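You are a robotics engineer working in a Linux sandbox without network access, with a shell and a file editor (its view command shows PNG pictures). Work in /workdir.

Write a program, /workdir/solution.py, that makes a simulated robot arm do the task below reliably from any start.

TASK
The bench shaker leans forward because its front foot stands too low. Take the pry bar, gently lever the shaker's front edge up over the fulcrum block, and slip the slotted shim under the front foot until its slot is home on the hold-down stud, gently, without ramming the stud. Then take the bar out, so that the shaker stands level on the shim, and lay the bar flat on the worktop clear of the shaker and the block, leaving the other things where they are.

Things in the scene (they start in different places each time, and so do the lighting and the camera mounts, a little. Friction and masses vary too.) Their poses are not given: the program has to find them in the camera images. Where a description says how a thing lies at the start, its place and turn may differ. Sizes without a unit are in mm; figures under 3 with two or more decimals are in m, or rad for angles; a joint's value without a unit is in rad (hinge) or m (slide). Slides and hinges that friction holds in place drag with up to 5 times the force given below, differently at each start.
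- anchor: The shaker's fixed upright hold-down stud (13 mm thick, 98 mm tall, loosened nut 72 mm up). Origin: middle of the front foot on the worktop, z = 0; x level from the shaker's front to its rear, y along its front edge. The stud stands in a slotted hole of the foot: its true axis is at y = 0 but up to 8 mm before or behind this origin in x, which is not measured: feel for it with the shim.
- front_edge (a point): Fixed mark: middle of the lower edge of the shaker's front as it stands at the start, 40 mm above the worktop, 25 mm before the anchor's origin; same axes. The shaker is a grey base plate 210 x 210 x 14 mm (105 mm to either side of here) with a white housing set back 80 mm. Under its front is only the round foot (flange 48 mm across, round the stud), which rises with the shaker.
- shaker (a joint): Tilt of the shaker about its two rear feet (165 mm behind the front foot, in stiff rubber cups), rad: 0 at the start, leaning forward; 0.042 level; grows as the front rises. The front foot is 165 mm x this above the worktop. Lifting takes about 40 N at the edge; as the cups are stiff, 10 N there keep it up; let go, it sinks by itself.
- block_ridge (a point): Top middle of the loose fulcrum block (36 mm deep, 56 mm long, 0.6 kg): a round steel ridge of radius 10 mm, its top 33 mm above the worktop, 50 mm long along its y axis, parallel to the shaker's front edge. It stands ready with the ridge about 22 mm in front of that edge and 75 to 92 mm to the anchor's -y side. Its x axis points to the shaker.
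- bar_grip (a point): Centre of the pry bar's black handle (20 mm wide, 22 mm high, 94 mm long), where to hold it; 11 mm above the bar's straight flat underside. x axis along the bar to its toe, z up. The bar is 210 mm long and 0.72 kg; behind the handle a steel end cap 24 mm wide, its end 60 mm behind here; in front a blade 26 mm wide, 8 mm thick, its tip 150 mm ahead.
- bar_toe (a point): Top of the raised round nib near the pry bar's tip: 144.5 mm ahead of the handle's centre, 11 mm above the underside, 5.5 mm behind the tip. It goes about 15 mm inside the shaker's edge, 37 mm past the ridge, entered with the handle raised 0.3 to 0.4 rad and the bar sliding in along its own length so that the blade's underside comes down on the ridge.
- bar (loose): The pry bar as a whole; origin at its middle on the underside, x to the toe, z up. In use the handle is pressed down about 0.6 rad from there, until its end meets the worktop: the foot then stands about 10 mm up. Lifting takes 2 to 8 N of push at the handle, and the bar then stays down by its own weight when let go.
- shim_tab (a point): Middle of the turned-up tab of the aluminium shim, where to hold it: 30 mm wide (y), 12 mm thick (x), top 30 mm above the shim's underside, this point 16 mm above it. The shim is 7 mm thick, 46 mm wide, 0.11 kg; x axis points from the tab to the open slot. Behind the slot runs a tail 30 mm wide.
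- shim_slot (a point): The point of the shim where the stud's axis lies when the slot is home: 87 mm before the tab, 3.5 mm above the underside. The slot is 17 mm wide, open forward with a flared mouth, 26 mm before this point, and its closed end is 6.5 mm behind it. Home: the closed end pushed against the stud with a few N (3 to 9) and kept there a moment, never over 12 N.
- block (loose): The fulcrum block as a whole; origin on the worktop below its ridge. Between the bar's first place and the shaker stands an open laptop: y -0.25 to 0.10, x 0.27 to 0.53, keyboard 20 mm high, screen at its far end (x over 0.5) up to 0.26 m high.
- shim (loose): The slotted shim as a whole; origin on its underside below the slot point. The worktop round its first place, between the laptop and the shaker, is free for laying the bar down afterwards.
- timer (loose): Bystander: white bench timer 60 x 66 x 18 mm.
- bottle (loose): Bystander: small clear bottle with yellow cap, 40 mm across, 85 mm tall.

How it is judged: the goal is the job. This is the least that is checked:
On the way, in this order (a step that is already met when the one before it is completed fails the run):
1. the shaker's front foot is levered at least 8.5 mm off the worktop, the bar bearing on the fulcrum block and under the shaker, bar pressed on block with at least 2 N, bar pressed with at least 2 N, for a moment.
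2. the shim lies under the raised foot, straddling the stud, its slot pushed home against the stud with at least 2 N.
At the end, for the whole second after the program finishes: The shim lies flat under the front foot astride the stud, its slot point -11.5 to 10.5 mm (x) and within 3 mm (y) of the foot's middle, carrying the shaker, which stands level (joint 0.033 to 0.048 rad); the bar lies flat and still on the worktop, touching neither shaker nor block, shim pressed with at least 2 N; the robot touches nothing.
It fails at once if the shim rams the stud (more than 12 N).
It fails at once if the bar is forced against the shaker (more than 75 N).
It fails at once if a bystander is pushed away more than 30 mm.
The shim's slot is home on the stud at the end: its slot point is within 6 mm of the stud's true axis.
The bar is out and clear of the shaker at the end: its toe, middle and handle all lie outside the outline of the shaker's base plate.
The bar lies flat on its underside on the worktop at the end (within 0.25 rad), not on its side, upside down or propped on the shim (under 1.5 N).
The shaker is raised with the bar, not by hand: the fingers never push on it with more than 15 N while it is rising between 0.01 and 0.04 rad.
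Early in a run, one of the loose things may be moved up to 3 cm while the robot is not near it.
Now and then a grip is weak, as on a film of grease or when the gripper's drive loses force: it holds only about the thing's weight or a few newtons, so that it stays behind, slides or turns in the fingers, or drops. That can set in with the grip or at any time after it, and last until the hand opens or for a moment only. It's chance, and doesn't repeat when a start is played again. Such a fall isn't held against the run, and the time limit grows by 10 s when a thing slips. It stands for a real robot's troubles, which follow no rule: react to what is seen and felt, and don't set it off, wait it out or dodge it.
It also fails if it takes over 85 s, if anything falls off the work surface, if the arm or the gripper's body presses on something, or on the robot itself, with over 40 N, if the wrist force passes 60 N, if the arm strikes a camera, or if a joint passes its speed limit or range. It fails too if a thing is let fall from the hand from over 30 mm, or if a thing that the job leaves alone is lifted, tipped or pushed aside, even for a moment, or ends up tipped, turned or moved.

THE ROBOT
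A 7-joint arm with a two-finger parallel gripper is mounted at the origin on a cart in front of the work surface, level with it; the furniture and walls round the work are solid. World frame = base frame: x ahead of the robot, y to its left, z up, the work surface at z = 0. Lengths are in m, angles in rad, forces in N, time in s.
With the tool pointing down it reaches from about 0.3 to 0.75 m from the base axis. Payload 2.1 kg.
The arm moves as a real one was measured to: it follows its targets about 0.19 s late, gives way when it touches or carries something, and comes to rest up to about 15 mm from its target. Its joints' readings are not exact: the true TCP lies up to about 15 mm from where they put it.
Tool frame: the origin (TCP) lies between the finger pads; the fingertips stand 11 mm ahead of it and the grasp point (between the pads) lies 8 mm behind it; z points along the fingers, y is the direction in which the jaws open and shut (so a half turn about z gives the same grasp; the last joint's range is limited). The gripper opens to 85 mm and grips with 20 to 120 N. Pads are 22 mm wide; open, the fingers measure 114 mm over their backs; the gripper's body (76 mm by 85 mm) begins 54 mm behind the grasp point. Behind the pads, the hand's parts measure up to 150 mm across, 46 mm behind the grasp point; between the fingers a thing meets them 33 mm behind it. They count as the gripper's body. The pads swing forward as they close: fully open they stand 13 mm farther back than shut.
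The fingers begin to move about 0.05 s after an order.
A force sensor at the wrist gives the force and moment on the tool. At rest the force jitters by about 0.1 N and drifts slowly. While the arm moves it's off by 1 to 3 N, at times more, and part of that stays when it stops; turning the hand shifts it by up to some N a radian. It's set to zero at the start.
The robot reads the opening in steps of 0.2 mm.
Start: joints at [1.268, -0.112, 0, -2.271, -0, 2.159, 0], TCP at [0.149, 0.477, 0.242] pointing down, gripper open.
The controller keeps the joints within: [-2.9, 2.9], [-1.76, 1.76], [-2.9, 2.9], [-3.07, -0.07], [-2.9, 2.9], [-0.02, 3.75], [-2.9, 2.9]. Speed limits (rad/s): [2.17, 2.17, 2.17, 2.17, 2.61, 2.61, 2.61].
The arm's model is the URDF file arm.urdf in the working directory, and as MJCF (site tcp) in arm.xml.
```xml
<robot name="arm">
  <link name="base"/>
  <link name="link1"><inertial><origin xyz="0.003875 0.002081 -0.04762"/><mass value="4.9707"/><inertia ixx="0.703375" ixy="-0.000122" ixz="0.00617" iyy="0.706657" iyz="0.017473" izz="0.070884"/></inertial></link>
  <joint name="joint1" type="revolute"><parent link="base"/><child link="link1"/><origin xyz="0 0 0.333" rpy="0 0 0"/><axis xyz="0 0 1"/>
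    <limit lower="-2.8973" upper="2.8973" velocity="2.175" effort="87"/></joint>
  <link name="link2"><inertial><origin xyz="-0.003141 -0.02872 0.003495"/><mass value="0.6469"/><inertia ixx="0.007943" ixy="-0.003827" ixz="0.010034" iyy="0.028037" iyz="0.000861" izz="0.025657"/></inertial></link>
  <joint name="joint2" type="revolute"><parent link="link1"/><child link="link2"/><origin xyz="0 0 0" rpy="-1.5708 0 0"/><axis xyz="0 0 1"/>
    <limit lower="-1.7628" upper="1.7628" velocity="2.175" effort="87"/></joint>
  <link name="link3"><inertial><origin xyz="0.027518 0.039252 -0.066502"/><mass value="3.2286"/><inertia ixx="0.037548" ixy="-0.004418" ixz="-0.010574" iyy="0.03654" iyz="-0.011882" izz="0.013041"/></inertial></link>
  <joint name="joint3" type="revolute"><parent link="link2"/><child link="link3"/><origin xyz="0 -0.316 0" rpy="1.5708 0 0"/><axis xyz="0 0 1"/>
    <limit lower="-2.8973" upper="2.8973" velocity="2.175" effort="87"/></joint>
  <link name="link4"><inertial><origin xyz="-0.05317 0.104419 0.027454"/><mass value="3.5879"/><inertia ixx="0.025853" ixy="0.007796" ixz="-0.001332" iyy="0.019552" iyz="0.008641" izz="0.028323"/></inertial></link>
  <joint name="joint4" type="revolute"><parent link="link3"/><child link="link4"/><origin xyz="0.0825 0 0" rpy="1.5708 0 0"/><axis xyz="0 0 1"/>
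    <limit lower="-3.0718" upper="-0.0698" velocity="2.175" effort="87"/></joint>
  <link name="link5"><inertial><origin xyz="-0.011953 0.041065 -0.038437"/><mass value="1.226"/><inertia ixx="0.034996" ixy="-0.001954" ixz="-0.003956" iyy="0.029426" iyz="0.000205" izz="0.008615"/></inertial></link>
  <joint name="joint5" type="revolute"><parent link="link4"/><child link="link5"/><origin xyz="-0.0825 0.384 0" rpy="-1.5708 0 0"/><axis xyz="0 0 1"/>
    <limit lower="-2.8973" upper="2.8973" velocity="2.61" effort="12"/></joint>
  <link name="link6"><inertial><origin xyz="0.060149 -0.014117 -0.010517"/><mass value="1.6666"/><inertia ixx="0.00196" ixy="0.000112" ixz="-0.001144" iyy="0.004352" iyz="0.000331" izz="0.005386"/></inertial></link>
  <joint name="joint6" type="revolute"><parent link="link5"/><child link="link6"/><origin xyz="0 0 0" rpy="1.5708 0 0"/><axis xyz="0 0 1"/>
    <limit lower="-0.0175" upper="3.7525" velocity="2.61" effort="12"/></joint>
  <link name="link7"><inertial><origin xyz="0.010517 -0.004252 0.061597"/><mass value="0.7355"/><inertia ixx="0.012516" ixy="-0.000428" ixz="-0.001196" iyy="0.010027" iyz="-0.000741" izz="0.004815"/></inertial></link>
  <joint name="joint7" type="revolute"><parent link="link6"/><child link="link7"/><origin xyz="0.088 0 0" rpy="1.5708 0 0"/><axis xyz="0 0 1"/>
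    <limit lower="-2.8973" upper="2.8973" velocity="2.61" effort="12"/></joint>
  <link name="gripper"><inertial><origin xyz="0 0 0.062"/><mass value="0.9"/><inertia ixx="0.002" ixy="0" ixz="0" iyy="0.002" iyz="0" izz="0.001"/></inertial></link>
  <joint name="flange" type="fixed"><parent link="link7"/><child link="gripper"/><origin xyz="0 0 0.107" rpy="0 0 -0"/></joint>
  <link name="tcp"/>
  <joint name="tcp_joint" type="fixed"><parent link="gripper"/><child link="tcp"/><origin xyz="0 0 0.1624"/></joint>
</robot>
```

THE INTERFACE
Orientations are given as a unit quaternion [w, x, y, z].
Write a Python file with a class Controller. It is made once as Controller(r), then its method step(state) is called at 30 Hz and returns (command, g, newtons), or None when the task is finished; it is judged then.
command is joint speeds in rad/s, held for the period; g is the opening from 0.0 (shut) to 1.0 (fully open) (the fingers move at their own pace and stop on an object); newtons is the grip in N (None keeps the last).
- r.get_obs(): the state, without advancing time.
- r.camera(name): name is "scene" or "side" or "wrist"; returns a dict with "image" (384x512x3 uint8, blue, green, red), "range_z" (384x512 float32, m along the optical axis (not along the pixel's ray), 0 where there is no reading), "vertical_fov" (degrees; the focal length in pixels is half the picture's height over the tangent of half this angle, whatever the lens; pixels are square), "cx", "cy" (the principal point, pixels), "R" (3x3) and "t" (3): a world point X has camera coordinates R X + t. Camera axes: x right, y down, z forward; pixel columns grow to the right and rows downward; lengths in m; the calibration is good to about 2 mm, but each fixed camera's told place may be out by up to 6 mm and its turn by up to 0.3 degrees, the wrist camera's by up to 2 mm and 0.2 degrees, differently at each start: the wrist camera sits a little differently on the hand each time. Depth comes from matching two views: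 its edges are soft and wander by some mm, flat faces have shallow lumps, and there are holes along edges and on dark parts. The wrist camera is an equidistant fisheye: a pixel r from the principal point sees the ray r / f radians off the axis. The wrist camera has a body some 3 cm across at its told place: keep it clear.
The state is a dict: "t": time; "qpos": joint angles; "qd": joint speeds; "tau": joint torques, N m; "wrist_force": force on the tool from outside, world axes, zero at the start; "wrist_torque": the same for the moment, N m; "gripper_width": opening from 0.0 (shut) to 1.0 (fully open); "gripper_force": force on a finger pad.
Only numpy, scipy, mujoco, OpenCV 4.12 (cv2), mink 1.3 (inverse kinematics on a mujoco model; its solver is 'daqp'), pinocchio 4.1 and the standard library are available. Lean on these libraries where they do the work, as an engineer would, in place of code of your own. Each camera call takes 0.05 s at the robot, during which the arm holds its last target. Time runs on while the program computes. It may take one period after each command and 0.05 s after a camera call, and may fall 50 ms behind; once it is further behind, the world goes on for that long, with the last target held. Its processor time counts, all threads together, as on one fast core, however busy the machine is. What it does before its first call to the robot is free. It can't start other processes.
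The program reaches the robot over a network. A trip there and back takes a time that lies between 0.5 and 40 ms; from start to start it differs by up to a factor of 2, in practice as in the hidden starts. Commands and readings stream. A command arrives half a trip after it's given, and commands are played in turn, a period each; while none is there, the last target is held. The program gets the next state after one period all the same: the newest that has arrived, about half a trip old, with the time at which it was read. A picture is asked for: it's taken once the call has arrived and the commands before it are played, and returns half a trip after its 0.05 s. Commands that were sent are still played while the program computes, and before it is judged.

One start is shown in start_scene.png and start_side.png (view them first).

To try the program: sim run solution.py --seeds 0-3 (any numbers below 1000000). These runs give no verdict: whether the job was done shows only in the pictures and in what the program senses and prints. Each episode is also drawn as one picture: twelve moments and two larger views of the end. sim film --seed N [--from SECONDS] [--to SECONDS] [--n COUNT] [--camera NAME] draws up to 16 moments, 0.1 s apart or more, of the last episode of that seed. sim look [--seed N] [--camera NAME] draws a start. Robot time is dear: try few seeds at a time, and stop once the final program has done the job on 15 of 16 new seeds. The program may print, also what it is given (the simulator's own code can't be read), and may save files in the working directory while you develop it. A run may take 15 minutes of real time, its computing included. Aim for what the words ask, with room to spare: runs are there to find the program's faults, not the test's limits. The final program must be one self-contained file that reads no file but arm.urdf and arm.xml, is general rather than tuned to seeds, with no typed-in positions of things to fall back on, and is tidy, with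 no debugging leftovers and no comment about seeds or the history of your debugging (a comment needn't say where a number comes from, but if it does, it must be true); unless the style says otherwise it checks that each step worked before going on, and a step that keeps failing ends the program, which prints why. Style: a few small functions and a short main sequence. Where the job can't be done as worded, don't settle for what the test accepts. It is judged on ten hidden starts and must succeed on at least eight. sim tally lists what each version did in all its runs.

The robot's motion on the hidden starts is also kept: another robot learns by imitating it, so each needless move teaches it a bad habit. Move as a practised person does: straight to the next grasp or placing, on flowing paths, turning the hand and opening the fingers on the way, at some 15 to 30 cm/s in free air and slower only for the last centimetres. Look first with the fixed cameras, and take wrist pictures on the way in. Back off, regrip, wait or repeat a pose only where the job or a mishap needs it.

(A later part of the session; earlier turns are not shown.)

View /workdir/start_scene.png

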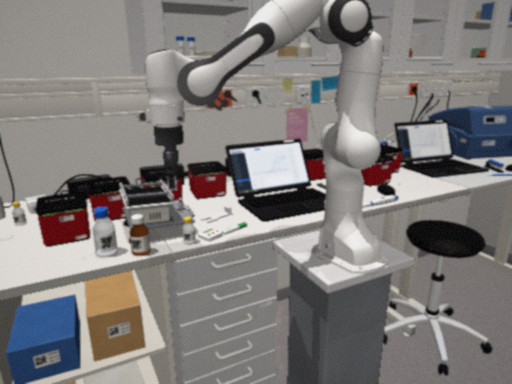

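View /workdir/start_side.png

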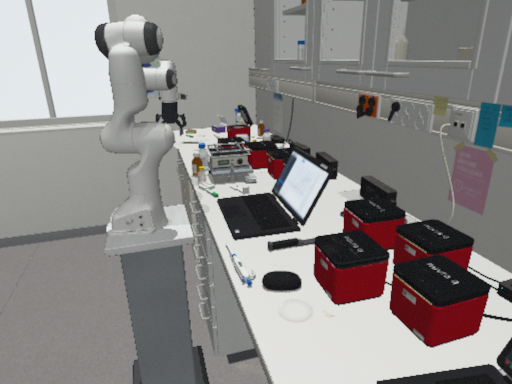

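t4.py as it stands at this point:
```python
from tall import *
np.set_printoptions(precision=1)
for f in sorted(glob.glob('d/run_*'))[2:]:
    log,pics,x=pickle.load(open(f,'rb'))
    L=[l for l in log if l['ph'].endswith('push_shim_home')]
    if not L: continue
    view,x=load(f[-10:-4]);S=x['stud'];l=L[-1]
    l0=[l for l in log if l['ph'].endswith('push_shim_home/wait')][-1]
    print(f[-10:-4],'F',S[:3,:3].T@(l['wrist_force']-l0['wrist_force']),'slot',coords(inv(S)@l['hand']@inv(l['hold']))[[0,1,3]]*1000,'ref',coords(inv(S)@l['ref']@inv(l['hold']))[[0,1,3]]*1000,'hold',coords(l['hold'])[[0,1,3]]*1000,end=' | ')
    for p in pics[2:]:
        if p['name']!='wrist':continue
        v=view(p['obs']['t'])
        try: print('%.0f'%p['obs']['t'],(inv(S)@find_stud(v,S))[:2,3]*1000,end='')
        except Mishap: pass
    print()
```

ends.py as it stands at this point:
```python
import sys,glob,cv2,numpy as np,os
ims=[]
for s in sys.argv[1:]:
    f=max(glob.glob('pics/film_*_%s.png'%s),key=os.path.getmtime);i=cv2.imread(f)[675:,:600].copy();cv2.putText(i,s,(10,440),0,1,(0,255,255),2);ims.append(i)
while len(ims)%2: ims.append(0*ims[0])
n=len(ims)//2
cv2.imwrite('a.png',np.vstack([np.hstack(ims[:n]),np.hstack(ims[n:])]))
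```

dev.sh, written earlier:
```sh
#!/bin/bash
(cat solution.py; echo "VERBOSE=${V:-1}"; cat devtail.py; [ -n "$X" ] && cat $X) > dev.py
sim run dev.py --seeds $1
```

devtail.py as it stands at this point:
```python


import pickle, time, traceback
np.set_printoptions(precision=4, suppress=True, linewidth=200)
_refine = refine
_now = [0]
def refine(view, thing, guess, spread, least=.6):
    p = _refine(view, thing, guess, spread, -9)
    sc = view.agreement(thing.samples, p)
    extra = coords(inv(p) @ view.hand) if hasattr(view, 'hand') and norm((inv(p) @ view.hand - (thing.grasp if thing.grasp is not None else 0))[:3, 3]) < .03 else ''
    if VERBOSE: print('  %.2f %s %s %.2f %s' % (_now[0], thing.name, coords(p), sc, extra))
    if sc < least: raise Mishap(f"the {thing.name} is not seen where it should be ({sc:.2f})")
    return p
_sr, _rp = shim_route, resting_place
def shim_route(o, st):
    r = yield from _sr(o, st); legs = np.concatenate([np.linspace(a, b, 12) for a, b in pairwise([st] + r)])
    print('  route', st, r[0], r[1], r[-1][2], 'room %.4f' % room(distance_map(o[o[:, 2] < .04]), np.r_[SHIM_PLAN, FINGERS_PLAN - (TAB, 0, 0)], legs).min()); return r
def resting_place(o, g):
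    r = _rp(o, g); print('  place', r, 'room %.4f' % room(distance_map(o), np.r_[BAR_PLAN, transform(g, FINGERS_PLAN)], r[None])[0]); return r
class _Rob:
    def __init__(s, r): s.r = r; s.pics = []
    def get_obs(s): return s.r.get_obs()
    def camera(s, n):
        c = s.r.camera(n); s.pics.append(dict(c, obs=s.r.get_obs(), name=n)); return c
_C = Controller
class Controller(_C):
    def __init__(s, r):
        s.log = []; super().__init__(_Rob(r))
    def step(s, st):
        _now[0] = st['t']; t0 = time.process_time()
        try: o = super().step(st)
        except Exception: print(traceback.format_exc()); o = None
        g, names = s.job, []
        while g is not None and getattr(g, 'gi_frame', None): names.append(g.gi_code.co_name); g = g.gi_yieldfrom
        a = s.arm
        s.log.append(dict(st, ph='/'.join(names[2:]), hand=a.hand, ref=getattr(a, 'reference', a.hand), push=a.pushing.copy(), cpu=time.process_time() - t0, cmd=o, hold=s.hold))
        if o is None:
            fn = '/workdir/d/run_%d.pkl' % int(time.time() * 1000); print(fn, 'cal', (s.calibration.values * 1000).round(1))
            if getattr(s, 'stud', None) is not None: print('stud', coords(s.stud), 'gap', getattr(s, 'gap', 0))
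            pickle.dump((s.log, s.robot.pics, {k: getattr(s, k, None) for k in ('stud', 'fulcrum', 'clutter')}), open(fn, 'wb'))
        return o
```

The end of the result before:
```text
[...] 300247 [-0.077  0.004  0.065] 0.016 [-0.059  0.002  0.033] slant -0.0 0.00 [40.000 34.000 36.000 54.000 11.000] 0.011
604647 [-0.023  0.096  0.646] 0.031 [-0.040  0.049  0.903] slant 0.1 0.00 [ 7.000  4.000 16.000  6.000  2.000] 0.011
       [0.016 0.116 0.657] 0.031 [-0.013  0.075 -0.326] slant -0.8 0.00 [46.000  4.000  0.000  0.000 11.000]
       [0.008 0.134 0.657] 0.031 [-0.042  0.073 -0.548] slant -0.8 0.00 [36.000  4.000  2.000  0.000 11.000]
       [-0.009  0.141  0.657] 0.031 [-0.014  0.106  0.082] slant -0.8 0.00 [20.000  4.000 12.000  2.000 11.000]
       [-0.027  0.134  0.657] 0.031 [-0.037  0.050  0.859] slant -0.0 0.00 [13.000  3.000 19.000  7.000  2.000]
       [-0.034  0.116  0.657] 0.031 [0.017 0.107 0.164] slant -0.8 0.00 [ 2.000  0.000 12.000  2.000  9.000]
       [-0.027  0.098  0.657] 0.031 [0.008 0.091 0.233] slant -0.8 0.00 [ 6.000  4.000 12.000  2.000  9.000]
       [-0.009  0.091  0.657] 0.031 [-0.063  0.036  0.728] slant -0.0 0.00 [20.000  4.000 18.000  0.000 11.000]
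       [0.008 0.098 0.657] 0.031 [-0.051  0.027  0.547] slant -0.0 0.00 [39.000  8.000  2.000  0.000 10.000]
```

```bash
cd /workdir && sed -i 's/^def shim_route(o, st):/def shim_route(o, st, g):/; s/_sr(o, st);/_sr(o, st, g);/; s/np.r_\[SHIM_PLAN, FINGERS_PLAN - (TAB, 0, 0)\], legs).min());/SHIM_PLAN, legs).min(), g[2,3]);/' devtail.py && V=0 ./dev.sh 106,30,6 | grep -v drawn; sim tally | tail -2; python t4.py | tail -3; python ends.py 106 30 6
```

View /workdir/a.png

```text
seed 106: ran (31.24 s, 0.05 s of it while the program computed)
  peaks (forces smoothed over 0.04 s; joint_speed as a share of its limit): {'wrist_N': 9.21, 'joint_speed': 0.62}
  printed:
    The foot is up 10.3 mm.
      route [-0.0231  0.0955  0.6437] [-0.0402  0.0515  0.9151] [-0.0418 -0.0042  0.1   ] 0.0 room 0.0044 0.031
    The slot point is 2.9 mm past the stud and 0.0 mm aside.
      place [-0.146 -0.07  -0.8  ] room 0.0168
    The shaker's tilt is 0.040 rad.
    Done: the shaker stands level on the shim and the bar is laid down.
    /workdir/d/run_1799227758640.pkl cal [  0.    4.4   1.5 -13.8  25.    1.3  -1.2  -0.1  -0.2   0.3  -1.1   0.2   0.1  -4.1]
    stud [ 0.4389  0.3332  0.      1.5788 -0.    ] gap 0.02105438407415896
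seed 30: ran (32.25 s, 0.05 s of it while the program computed)
  peaks (forces smoothed over 0.04 s; joint_speed as a share of its limit): {'wrist_N': 8.66, 'joint_speed': 0.66}
  printed:
    The foot is up 10.2 mm.
      route [0.0219 0.1165 0.3518] [-0.0138  0.06   -0.3082] [-0.0347  0.0237 -0.6   ] 0.0 room 0.0140 0.031
    The slot point is 1.5 mm past the stud and -0.7 mm aside.
      place [-0.158 -0.07  -0.8  ] room 0.0220
    The shaker's tilt is 0.040 rad.
    Done: the shaker stands level on the shim and the bar is laid down.
    /workdir/d/run_1799227768863.pkl cal [  0.    3.3   2.  -11.7  25.3  -2.5  -2.2  -0.1  -0.1   0.1  -2.9   0.8   0.2  -4. ]
    stud [ 0.422   0.3519  0.      1.5868 -0.    ] gap 0.019051162918725627
seed 6: ran (31.35 s, 0.05 s of it while the program computed)
  peaks (forces smoothed over 0.04 s; joint_speed as a share of its limit): {'wrist_N': 9.63, 'joint_speed': 0.66}
  printed:
    The foot is up 10.6 mm.
      route [-0.0391  0.1113  0.4733] [-0.0392  0.09    0.3705] [-0.042  0.    -0.   ] 0.0 room 0.0180 0.031
    The slot point is 2.2 mm past the stud and -0.3 mm aside.
      place [-0.176 -0.046 -0.8  ] room 0.0240
    The shaker's tilt is 0.041 rad.
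    Done: the shaker stands level on the shim and the bar is laid down.
    /workdir/d/run_1799227768018.pkl cal [  0.    7.2   2.5 -10.1  25.2  -0.4   0.1  -0.4  -0.3   0.1   0.   -0.1   0.1  -5.1]
    stud [ 0.4336  0.3952  0.      1.5711 -0.    ] gap 0.020527006359392717
3 run
version 21, dev.py: 3 runs, on seeds 6,30,106; peak wrist force 10 N, highest fall 0 mm, largest shift of a thing to be left alone 0 mm
The program as it stands hasn't run.
758640 F [-6.5  1.2  0.5] slot [ 0.9  0.2 -1.0] ref [ 6.5 -0.0 -0.0] hold [-87.2  -0.4   8.0] | 2 [ 0.0 -0.0]14 [-2.0 -1.2]15 [-0.6  2.1]16 [-0.3  3.2]23 [-0.2 -0.0]24 [-1.9 -1.7]
768018 F [-5.5  0.3 -0.0] slot [-0.1  0.1 -1.0] ref [ 5.8 -0.1  0.0] hold [-87.4  -0.2 -11.0] | 2 [ 0.0 -0.0]15 [-3.1 -1.4]16 [-1.2  1.4]23 [-0.5 -0.4]24 [-1.9 -2.1]
768863 F [-5.3 -0.7  0.8] slot [ 1.0 -0.0 -1.3] ref [ 7.2 -0.1  0.0] hold [-86.9  -0.8   9.8] | 2 [-0.0  0.0]14 [-2.4 -2.2]15 [0.4 0.5]17 [1.4 1.7]24 [ 0.2 -0.7]25 [-2.2 -2.6]
```

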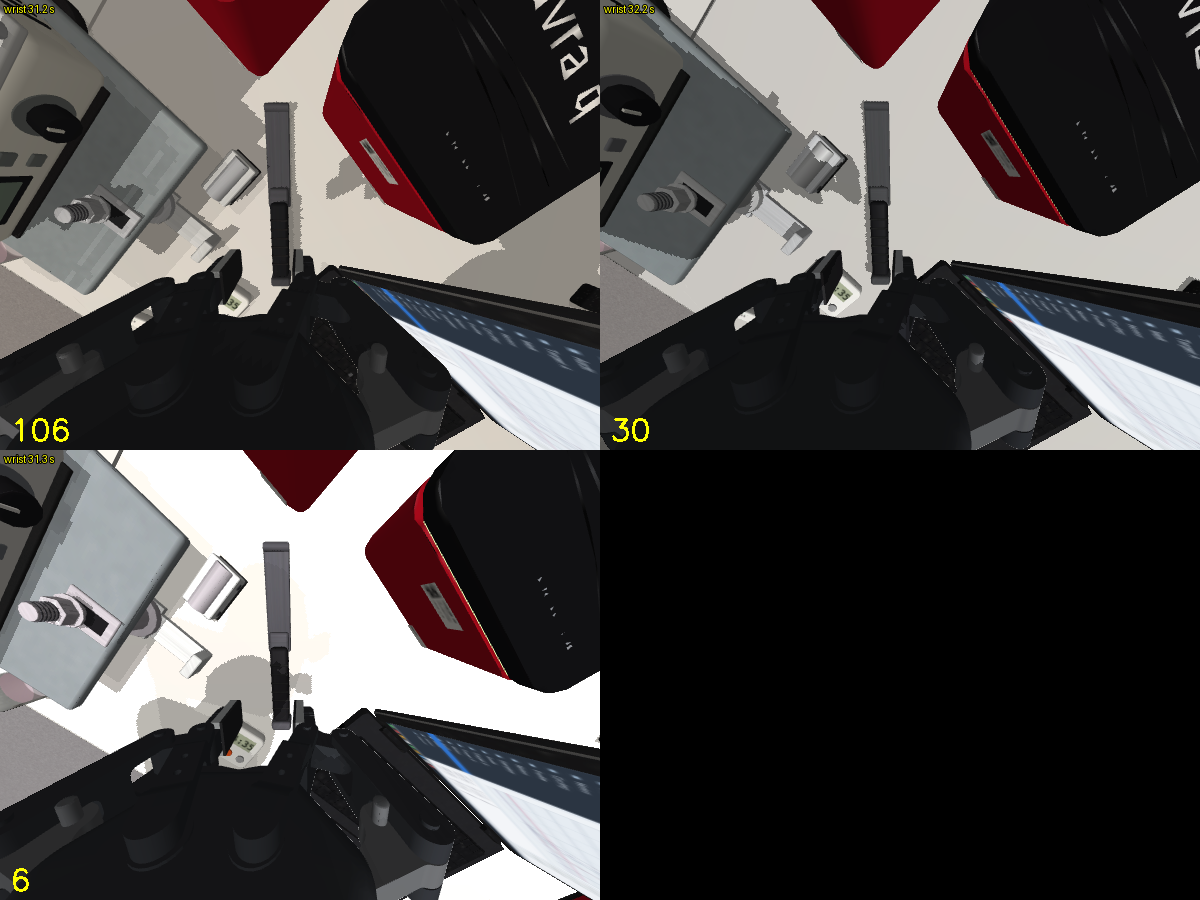

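```bash
cd /workdir && python - <<'E'
import pickle,glob,numpy as np
for k in('758640','768863','768018'):
    log=pickle.load(open(glob.glob('d/run*%s*'%k)[0],'rb'))[0]
    F=np.array([l['wrist_force'] for l in log if 'line_up' in l['ph']]);print(k,np.abs(F-F[0]).max(0).round(1),max(l['cpu'] for l in log))
E
sim run solution.py --seeds 200-205 | grep -v drawn; python ends.py 200 201 202 203 204 205; sim tally | tail -1
```

View /workdir/a.png

```text
758640 [3.2 2.5 1.7] 0.06510978300000003
768863 [1.4 1.9 2.9] 0.06800742900000001
768018 [2.8 1.7 1.4] 0.06883106300000003
seed 200: ran (31.1 s, 0.07 s of it while the program computed)
  peaks (forces smoothed over 0.04 s; joint_speed as a share of its limit): {'wrist_N': 8.57, 'joint_speed': 0.65}
  printed:
    The foot is up 11.1 mm.
    The slot point is 2.4 mm past the stud and 0.4 mm aside.
    The shaker's tilt is 0.040 rad.
    Done: the shaker stands level on the shim and the bar is laid down.
seed 201: ran (30.69 s, 0.07 s of it while the program computed)
  peaks (forces smoothed over 0.04 s; joint_speed as a share of its limit): {'wrist_N': 9.23, 'joint_speed': 0.75}
  printed:
    The foot is up 11.0 mm.
    The slot point is 2.4 mm past the stud and -1.3 mm aside.
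    The shaker's tilt is 0.039 rad.
    Done: the shaker stands level on the shim and the bar is laid down.
seed 202: ran (33.74 s, 0.07 s of it while the program computed)
  peaks (forces smoothed over 0.04 s; joint_speed as a share of its limit): {'wrist_N': 8.64, 'joint_speed': 0.76}
  printed:
    The foot is up 10.4 mm.
    18.3 s, seat_shim: the grip is weak
    The slot point is 0.9 mm past the stud and 0.4 mm aside.
    The shaker's tilt is 0.039 rad.
    Done: the shaker stands level on the shim and the bar is laid down.
seed 203: ran (29.6 s, 0.05 s of it while the program computed)
  peaks (forces smoothed over 0.04 s; joint_speed as a share of its limit): {'wrist_N': 8.59, 'joint_speed': 0.7}
  printed:
    The foot is up 10.8 mm.
    The slot point is 1.1 mm past the stud and -0.0 mm aside.
    The shaker's tilt is 0.040 rad.
    Done: the shaker stands level on the shim and the bar is laid down.
seed 204: ran (30.3 s, 0.06 s of it while the program computed)
  peaks (forces smoothed over 0.04 s; joint_speed as a share of its limit): {'wrist_N': 8.62, 'joint_speed': 0.62}
  printed:
    The foot is up 10.7 mm.
    The slot point is 0.7 mm past the stud and -0.6 mm aside.
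    The shaker's tilt is 0.038 rad.
    Done: the shaker stands level on the shim and the bar is laid down.
seed 205: ran (29.67 s, 0.05 s of it while the program computed)
  peaks (forces smoothed over 0.04 s; joint_speed as a share of its limit): {'wrist_N': 8.61, 'joint_speed': 0.68}
  printed:
    The foot is up 10.8 mm.
    The slot point is 1.4 mm past the stud and 0.8 mm aside.
    The shaker's tilt is 0.038 rad.
    Done: the shaker stands level on the shim and the bar is laid down.
6 run
version 22, solution.py as it stands: 6 runs, on seeds 200-205; peak wrist force 9 N, highest fall 0 mm, largest shift of a thing to be left alone 0 mm
```

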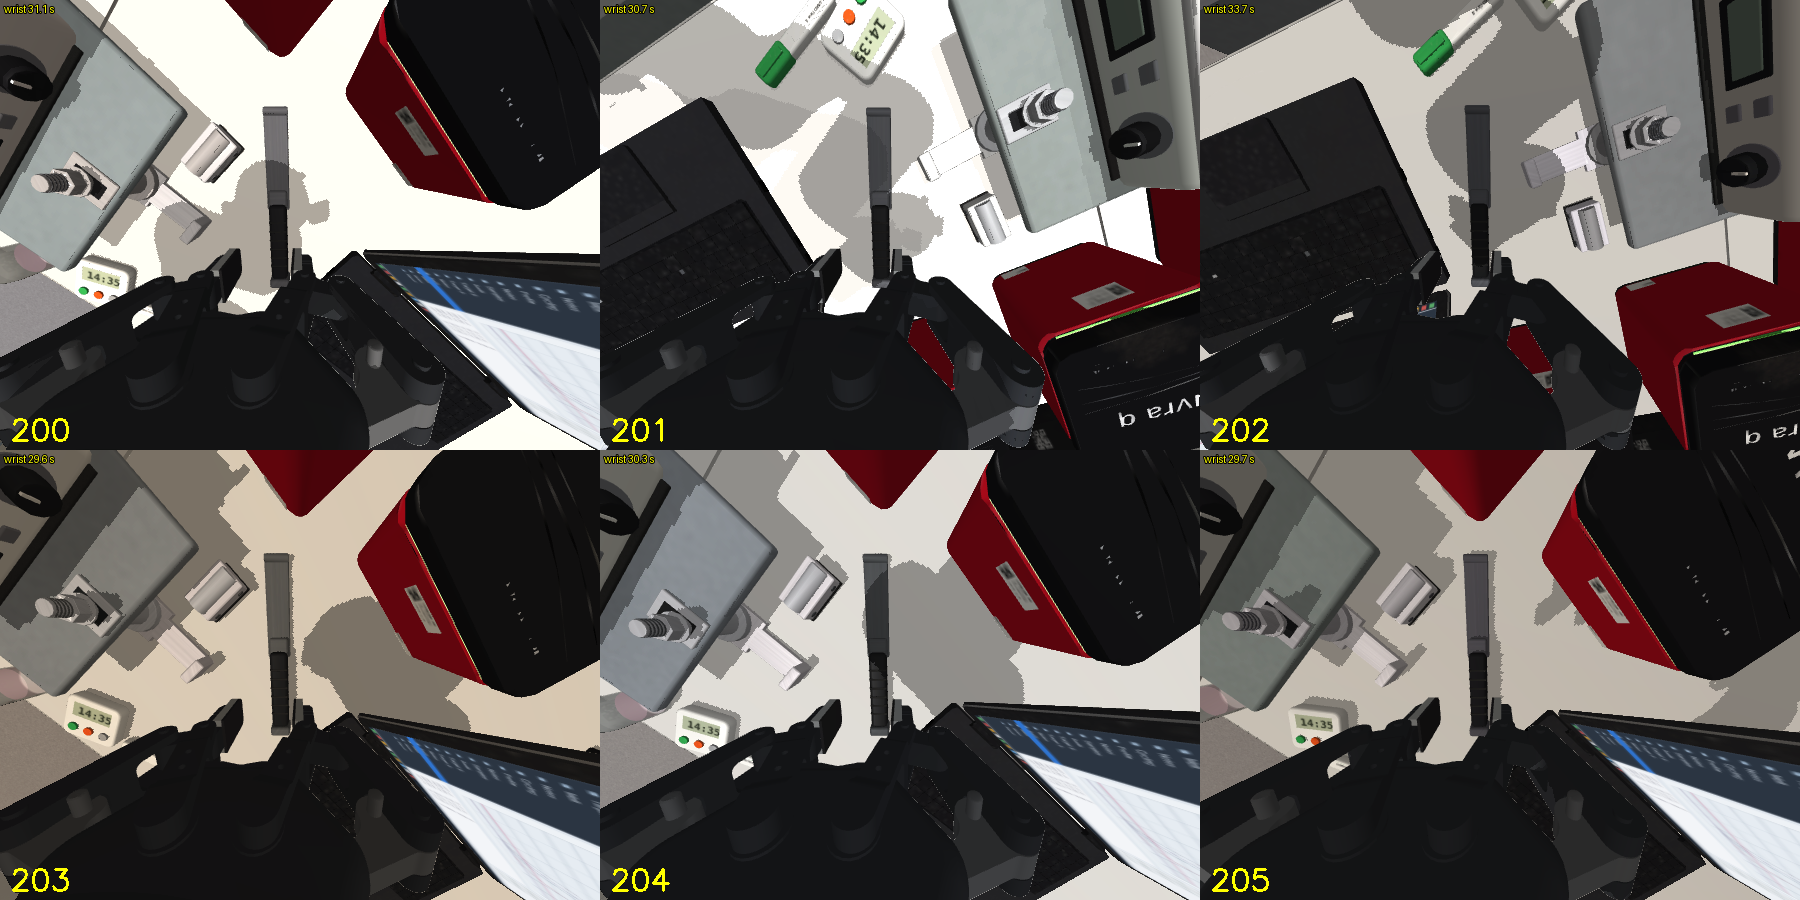

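```bash
cd /workdir && sim run solution.py --seeds 206-210 | grep -v drawn; python ends.py 206 207 208 209 210; sim tally | tail -1
```

View /workdir/a.png

```text
seed 206: ran (30.77 s)
  peaks (forces smoothed over 0.04 s; joint_speed as a share of its limit): {'wrist_N': 9.26, 'joint_speed': 0.76}
  printed:
    The foot is up 12.0 mm.
    The slot point is 1.9 mm past the stud and -0.1 mm aside.
    The shaker's tilt is 0.039 rad.
    Done: the shaker stands level on the shim and the bar is laid down.
seed 207: ran (35.21 s, 0.07 s of it while the program computed)
  peaks (forces smoothed over 0.04 s; joint_speed as a share of its limit): {'wrist_N': 9.13, 'joint_speed': 0.76}
  printed:
    The foot is up 11.0 mm.
    20.5 s, seat_shim: the grip is weak
    The slot point is 2.0 mm past the stud and 1.1 mm aside.
    The shaker's tilt is 0.039 rad.
    Done: the shaker stands level on the shim and the bar is laid down.
seed 208: ran (30.44 s, 0.07 s of it while the program computed)
  peaks (forces smoothed over 0.04 s; joint_speed as a share of its limit): {'wrist_N': 8.92, 'joint_speed': 0.64}
  printed:
    The foot is up 10.3 mm.
    The slot point is 2.0 mm past the stud and -0.5 mm aside.
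    The shaker's tilt is 0.040 rad.
    Done: the shaker stands level on the shim and the bar is laid down.
seed 209: ran (32.71 s, 0.07 s of it while the program computed)
  peaks (forces smoothed over 0.04 s; joint_speed as a share of its limit): {'wrist_N': 8.87, 'joint_speed': 0.69}
  printed:
    The foot is up 10.0 mm.
    16.8 s, seat_shim: the grip is weak
    The slot point is 1.7 mm past the stud and -1.3 mm aside.
    The shaker's tilt is 0.040 rad.
    Done: the shaker stands level on the shim and the bar is laid down.
seed 210: ran (30.47 s, 0.05 s of it while the program computed)
  peaks (forces smoothed over 0.04 s; joint_speed as a share of its limit): {'wrist_N': 9.86, 'joint_speed': 0.67}
  printed:
    The foot is up 11.0 mm.
    The slot point is 1.2 mm past the stud and 1.1 mm aside.
    The shaker's tilt is 0.042 rad.
    Done: the shaker stands level on the shim and the bar is laid down.
5 run
version 22, solution.py as it stands: 11 runs, on seeds 200-210; peak wrist force 10 N, highest fall 0 mm, largest shift of a thing to be left alone 0 mm
```

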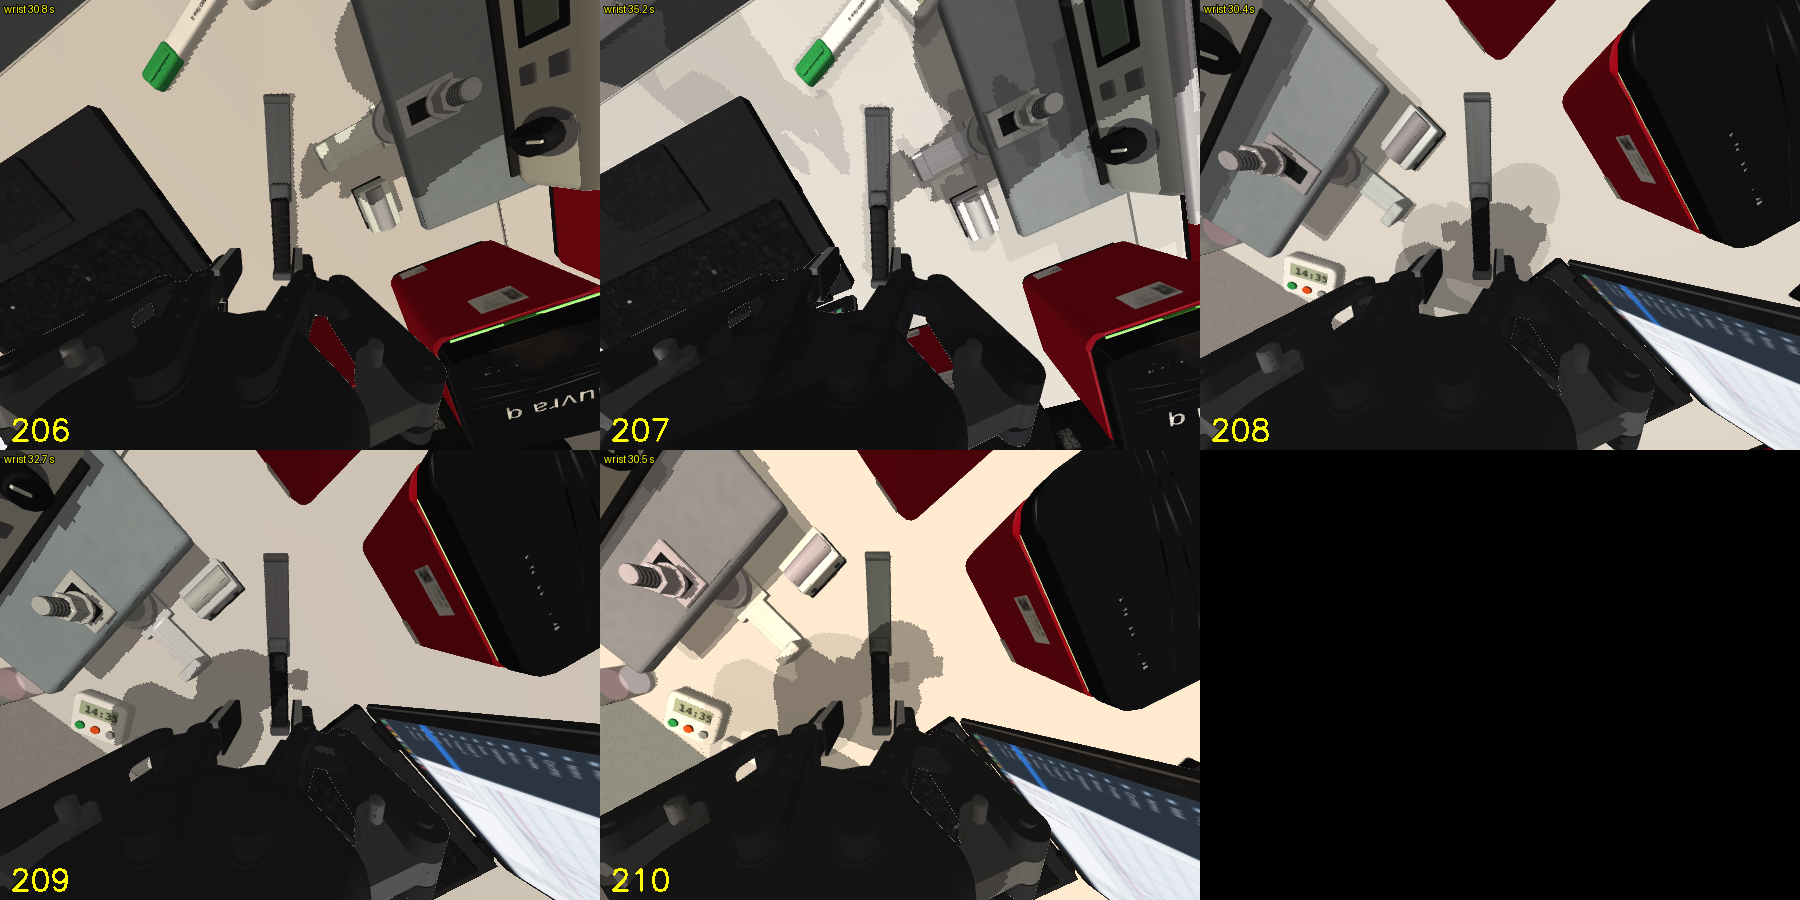

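```bash
cd /workdir && sim run solution.py --seeds 211-215 | grep -v drawn; python ends.py 211 212 213 214 215; sim tally | tail -14
```

View /workdir/a.png

```text
seed 211: ran (29.39 s, 0.07 s of it while the program computed)
  peaks (forces smoothed over 0.04 s; joint_speed as a share of its limit): {'wrist_N': 8.8, 'joint_speed': 0.65}
  printed:
    The foot is up 10.4 mm.
    The slot point is 0.9 mm past the stud and 2.0 mm aside.
    The shaker's tilt is 0.041 rad.
    Done: the shaker stands level on the shim and the bar is laid down.
seed 212: ran (33.37 s, 0.05 s of it while the program computed)
  peaks (forces smoothed over 0.04 s; joint_speed as a share of its limit): {'wrist_N': 8.63, 'joint_speed': 0.76}
  printed:
    The foot is up 10.2 mm.
    16.6 s, seat_shim: the grip is weak
    The slot point is 2.0 mm past the stud and -0.5 mm aside.
    The shaker's tilt is 0.038 rad.
    Done: the shaker stands level on the shim and the bar is laid down.
seed 213: ran (32.27 s, 0.06 s of it while the program computed)
  peaks (forces smoothed over 0.04 s; joint_speed as a share of its limit): {'wrist_N': 8.89, 'joint_speed': 0.68}
  printed:
    The foot is up 10.2 mm.
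    17.0 s, seat_shim: the grip is weak
    The slot point is 1.0 mm past the stud and -0.5 mm aside.
    The shaker's tilt is 0.041 rad.
    Done: the shaker stands level on the shim and the bar is laid down.
seed 214: ran (32.17 s, 0.12 s of it while the program computed)
  peaks (forces smoothed over 0.04 s; joint_speed as a share of its limit): {'wrist_N': 9.81, 'joint_speed': 0.76}
  printed:
    The foot is up 10.9 mm.
    The slot point is 1.2 mm past the stud and -0.5 mm aside.
    23.6 s, lay_bar_down: the grip is weak
    The shaker's tilt is 0.039 rad.
    Done: the shaker stands level on the shim and the bar is laid down.
seed 215: ran (30.93 s, 0.07 s of it while the program computed)
  peaks (forces smoothed over 0.04 s; joint_speed as a share of its limit): {'wrist_N': 10.04, 'joint_speed': 0.58}
  printed:
    The foot is up 11.1 mm.
    The slot point is 2.5 mm past the stud and -1.2 mm aside.
    The shaker's tilt is 0.040 rad.
    Done: the shaker stands level on the shim and the bar is laid down.
5 run
versions 1-10: 32 runs
version 11, inj_C.py: 1 runs, on seeds 9; peak wrist force 23 N, highest fall 0 mm, largest shift of a thing to be left alone 0 mm
version 12, inj_E.py: 1 runs, on seeds 12; peak wrist force 9 N, highest fall 0 mm, largest shift of a thing to be left alone 0 mm
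version 13, inj_F.py: 1 runs, on seeds 14; peak wrist force 11 N, highest fall 3 mm, largest shift of a thing to be left alone 0 mm
version 14, inj_A.py: 2 runs, on seeds 7,15; peak wrist force 9 N, highest fall 7 mm, largest shift of a thing to be left alone 0 mm
version 15, inj_C.py: 1 runs, on seeds 9; peak wrist force 9 N, highest fall 0 mm, largest shift of a thing to be left alone 0 mm
version 16, inj_C.py: 1 runs, on seeds 17; peak wrist force 10 N, highest fall 13 mm, largest shift of a thing to be left alone 0 mm
version 17, inj_A.py: 1 runs, on seeds 16; peak wrist force 9 N, highest fall 14 mm, largest shift of a thing to be left alone 0 mm
version 18, inj_B.py: 1 runs, on seeds 5; peak wrist force 10 N, highest fall 24 mm, largest shift of a thing to be left alone 0 mm
version 19, solution.py: 10 runs, on seeds 100-109; peak wrist force 20 N, highest fall 0 mm, largest shift of a thing to be left alone 5 mm
version 20, dev.py: 1 runs, on seeds 106; peak wrist force 20 N, highest fall 11 mm, largest shift of a thing to be left alone 5 mm
version 21, dev.py: 3 runs, on seeds 6,30,106; peak wrist force 10 N, highest fall 0 mm, largest shift of a thing to be left alone 0 mm
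version 22, solution.py as it stands: 16 runs, on seeds 200-215; peak wrist force 10 N, highest fall 0 mm, largest shift of a thing to be left alone 0 mm
```

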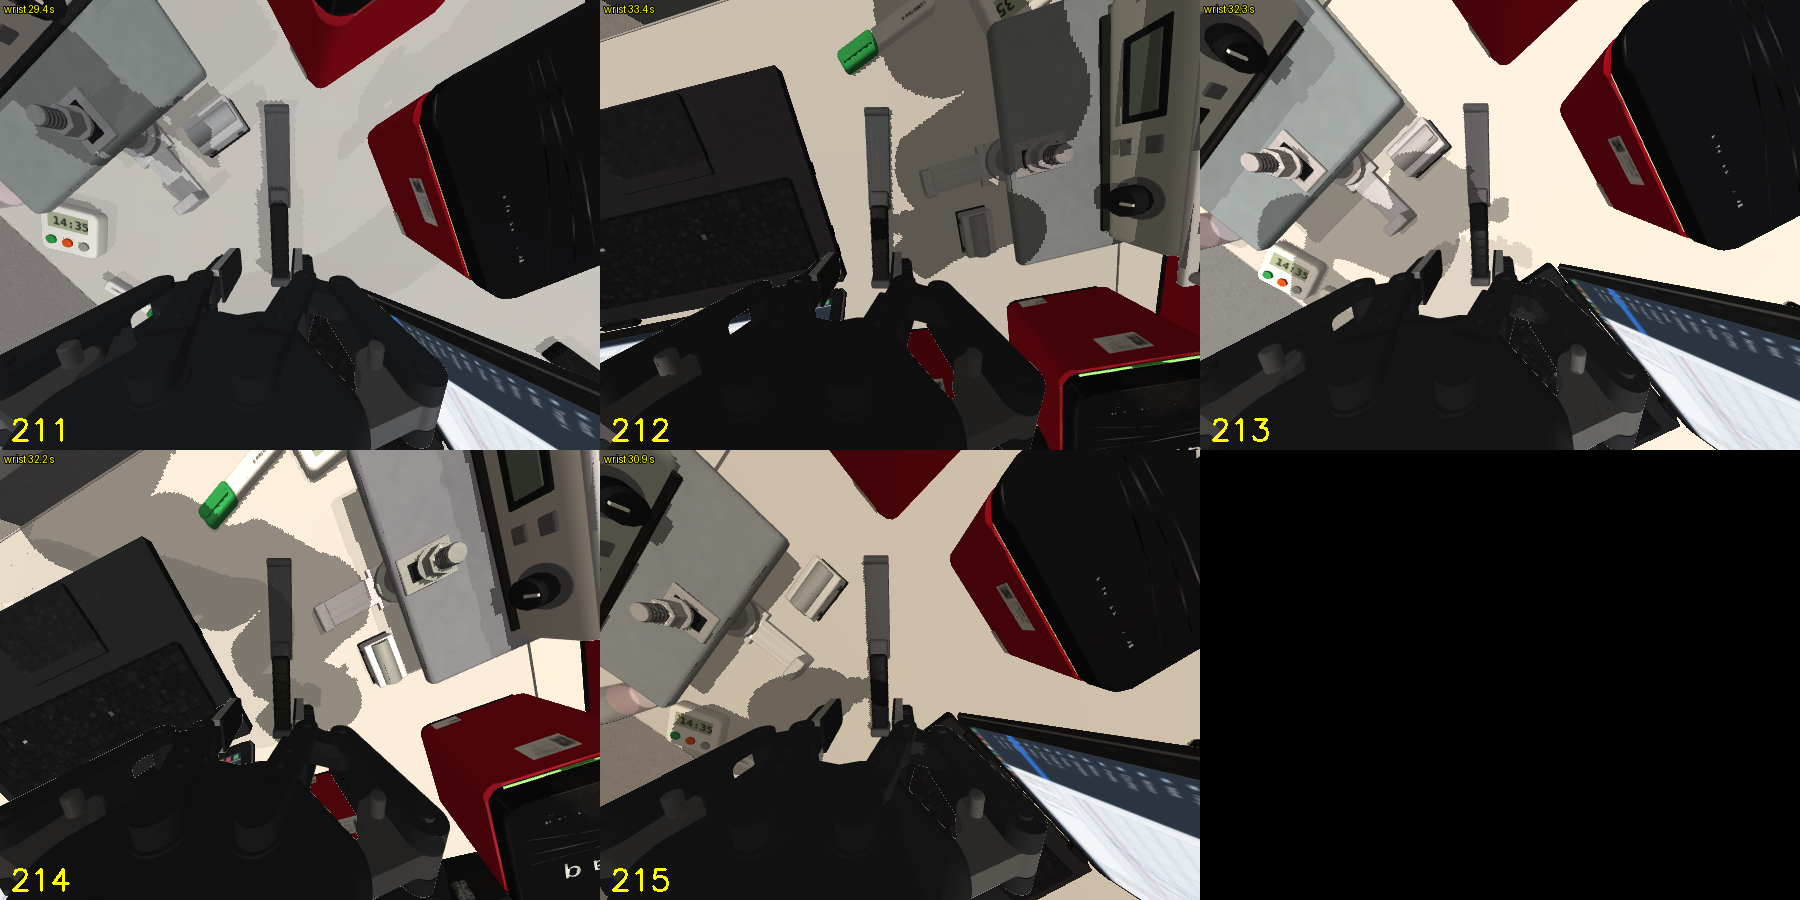

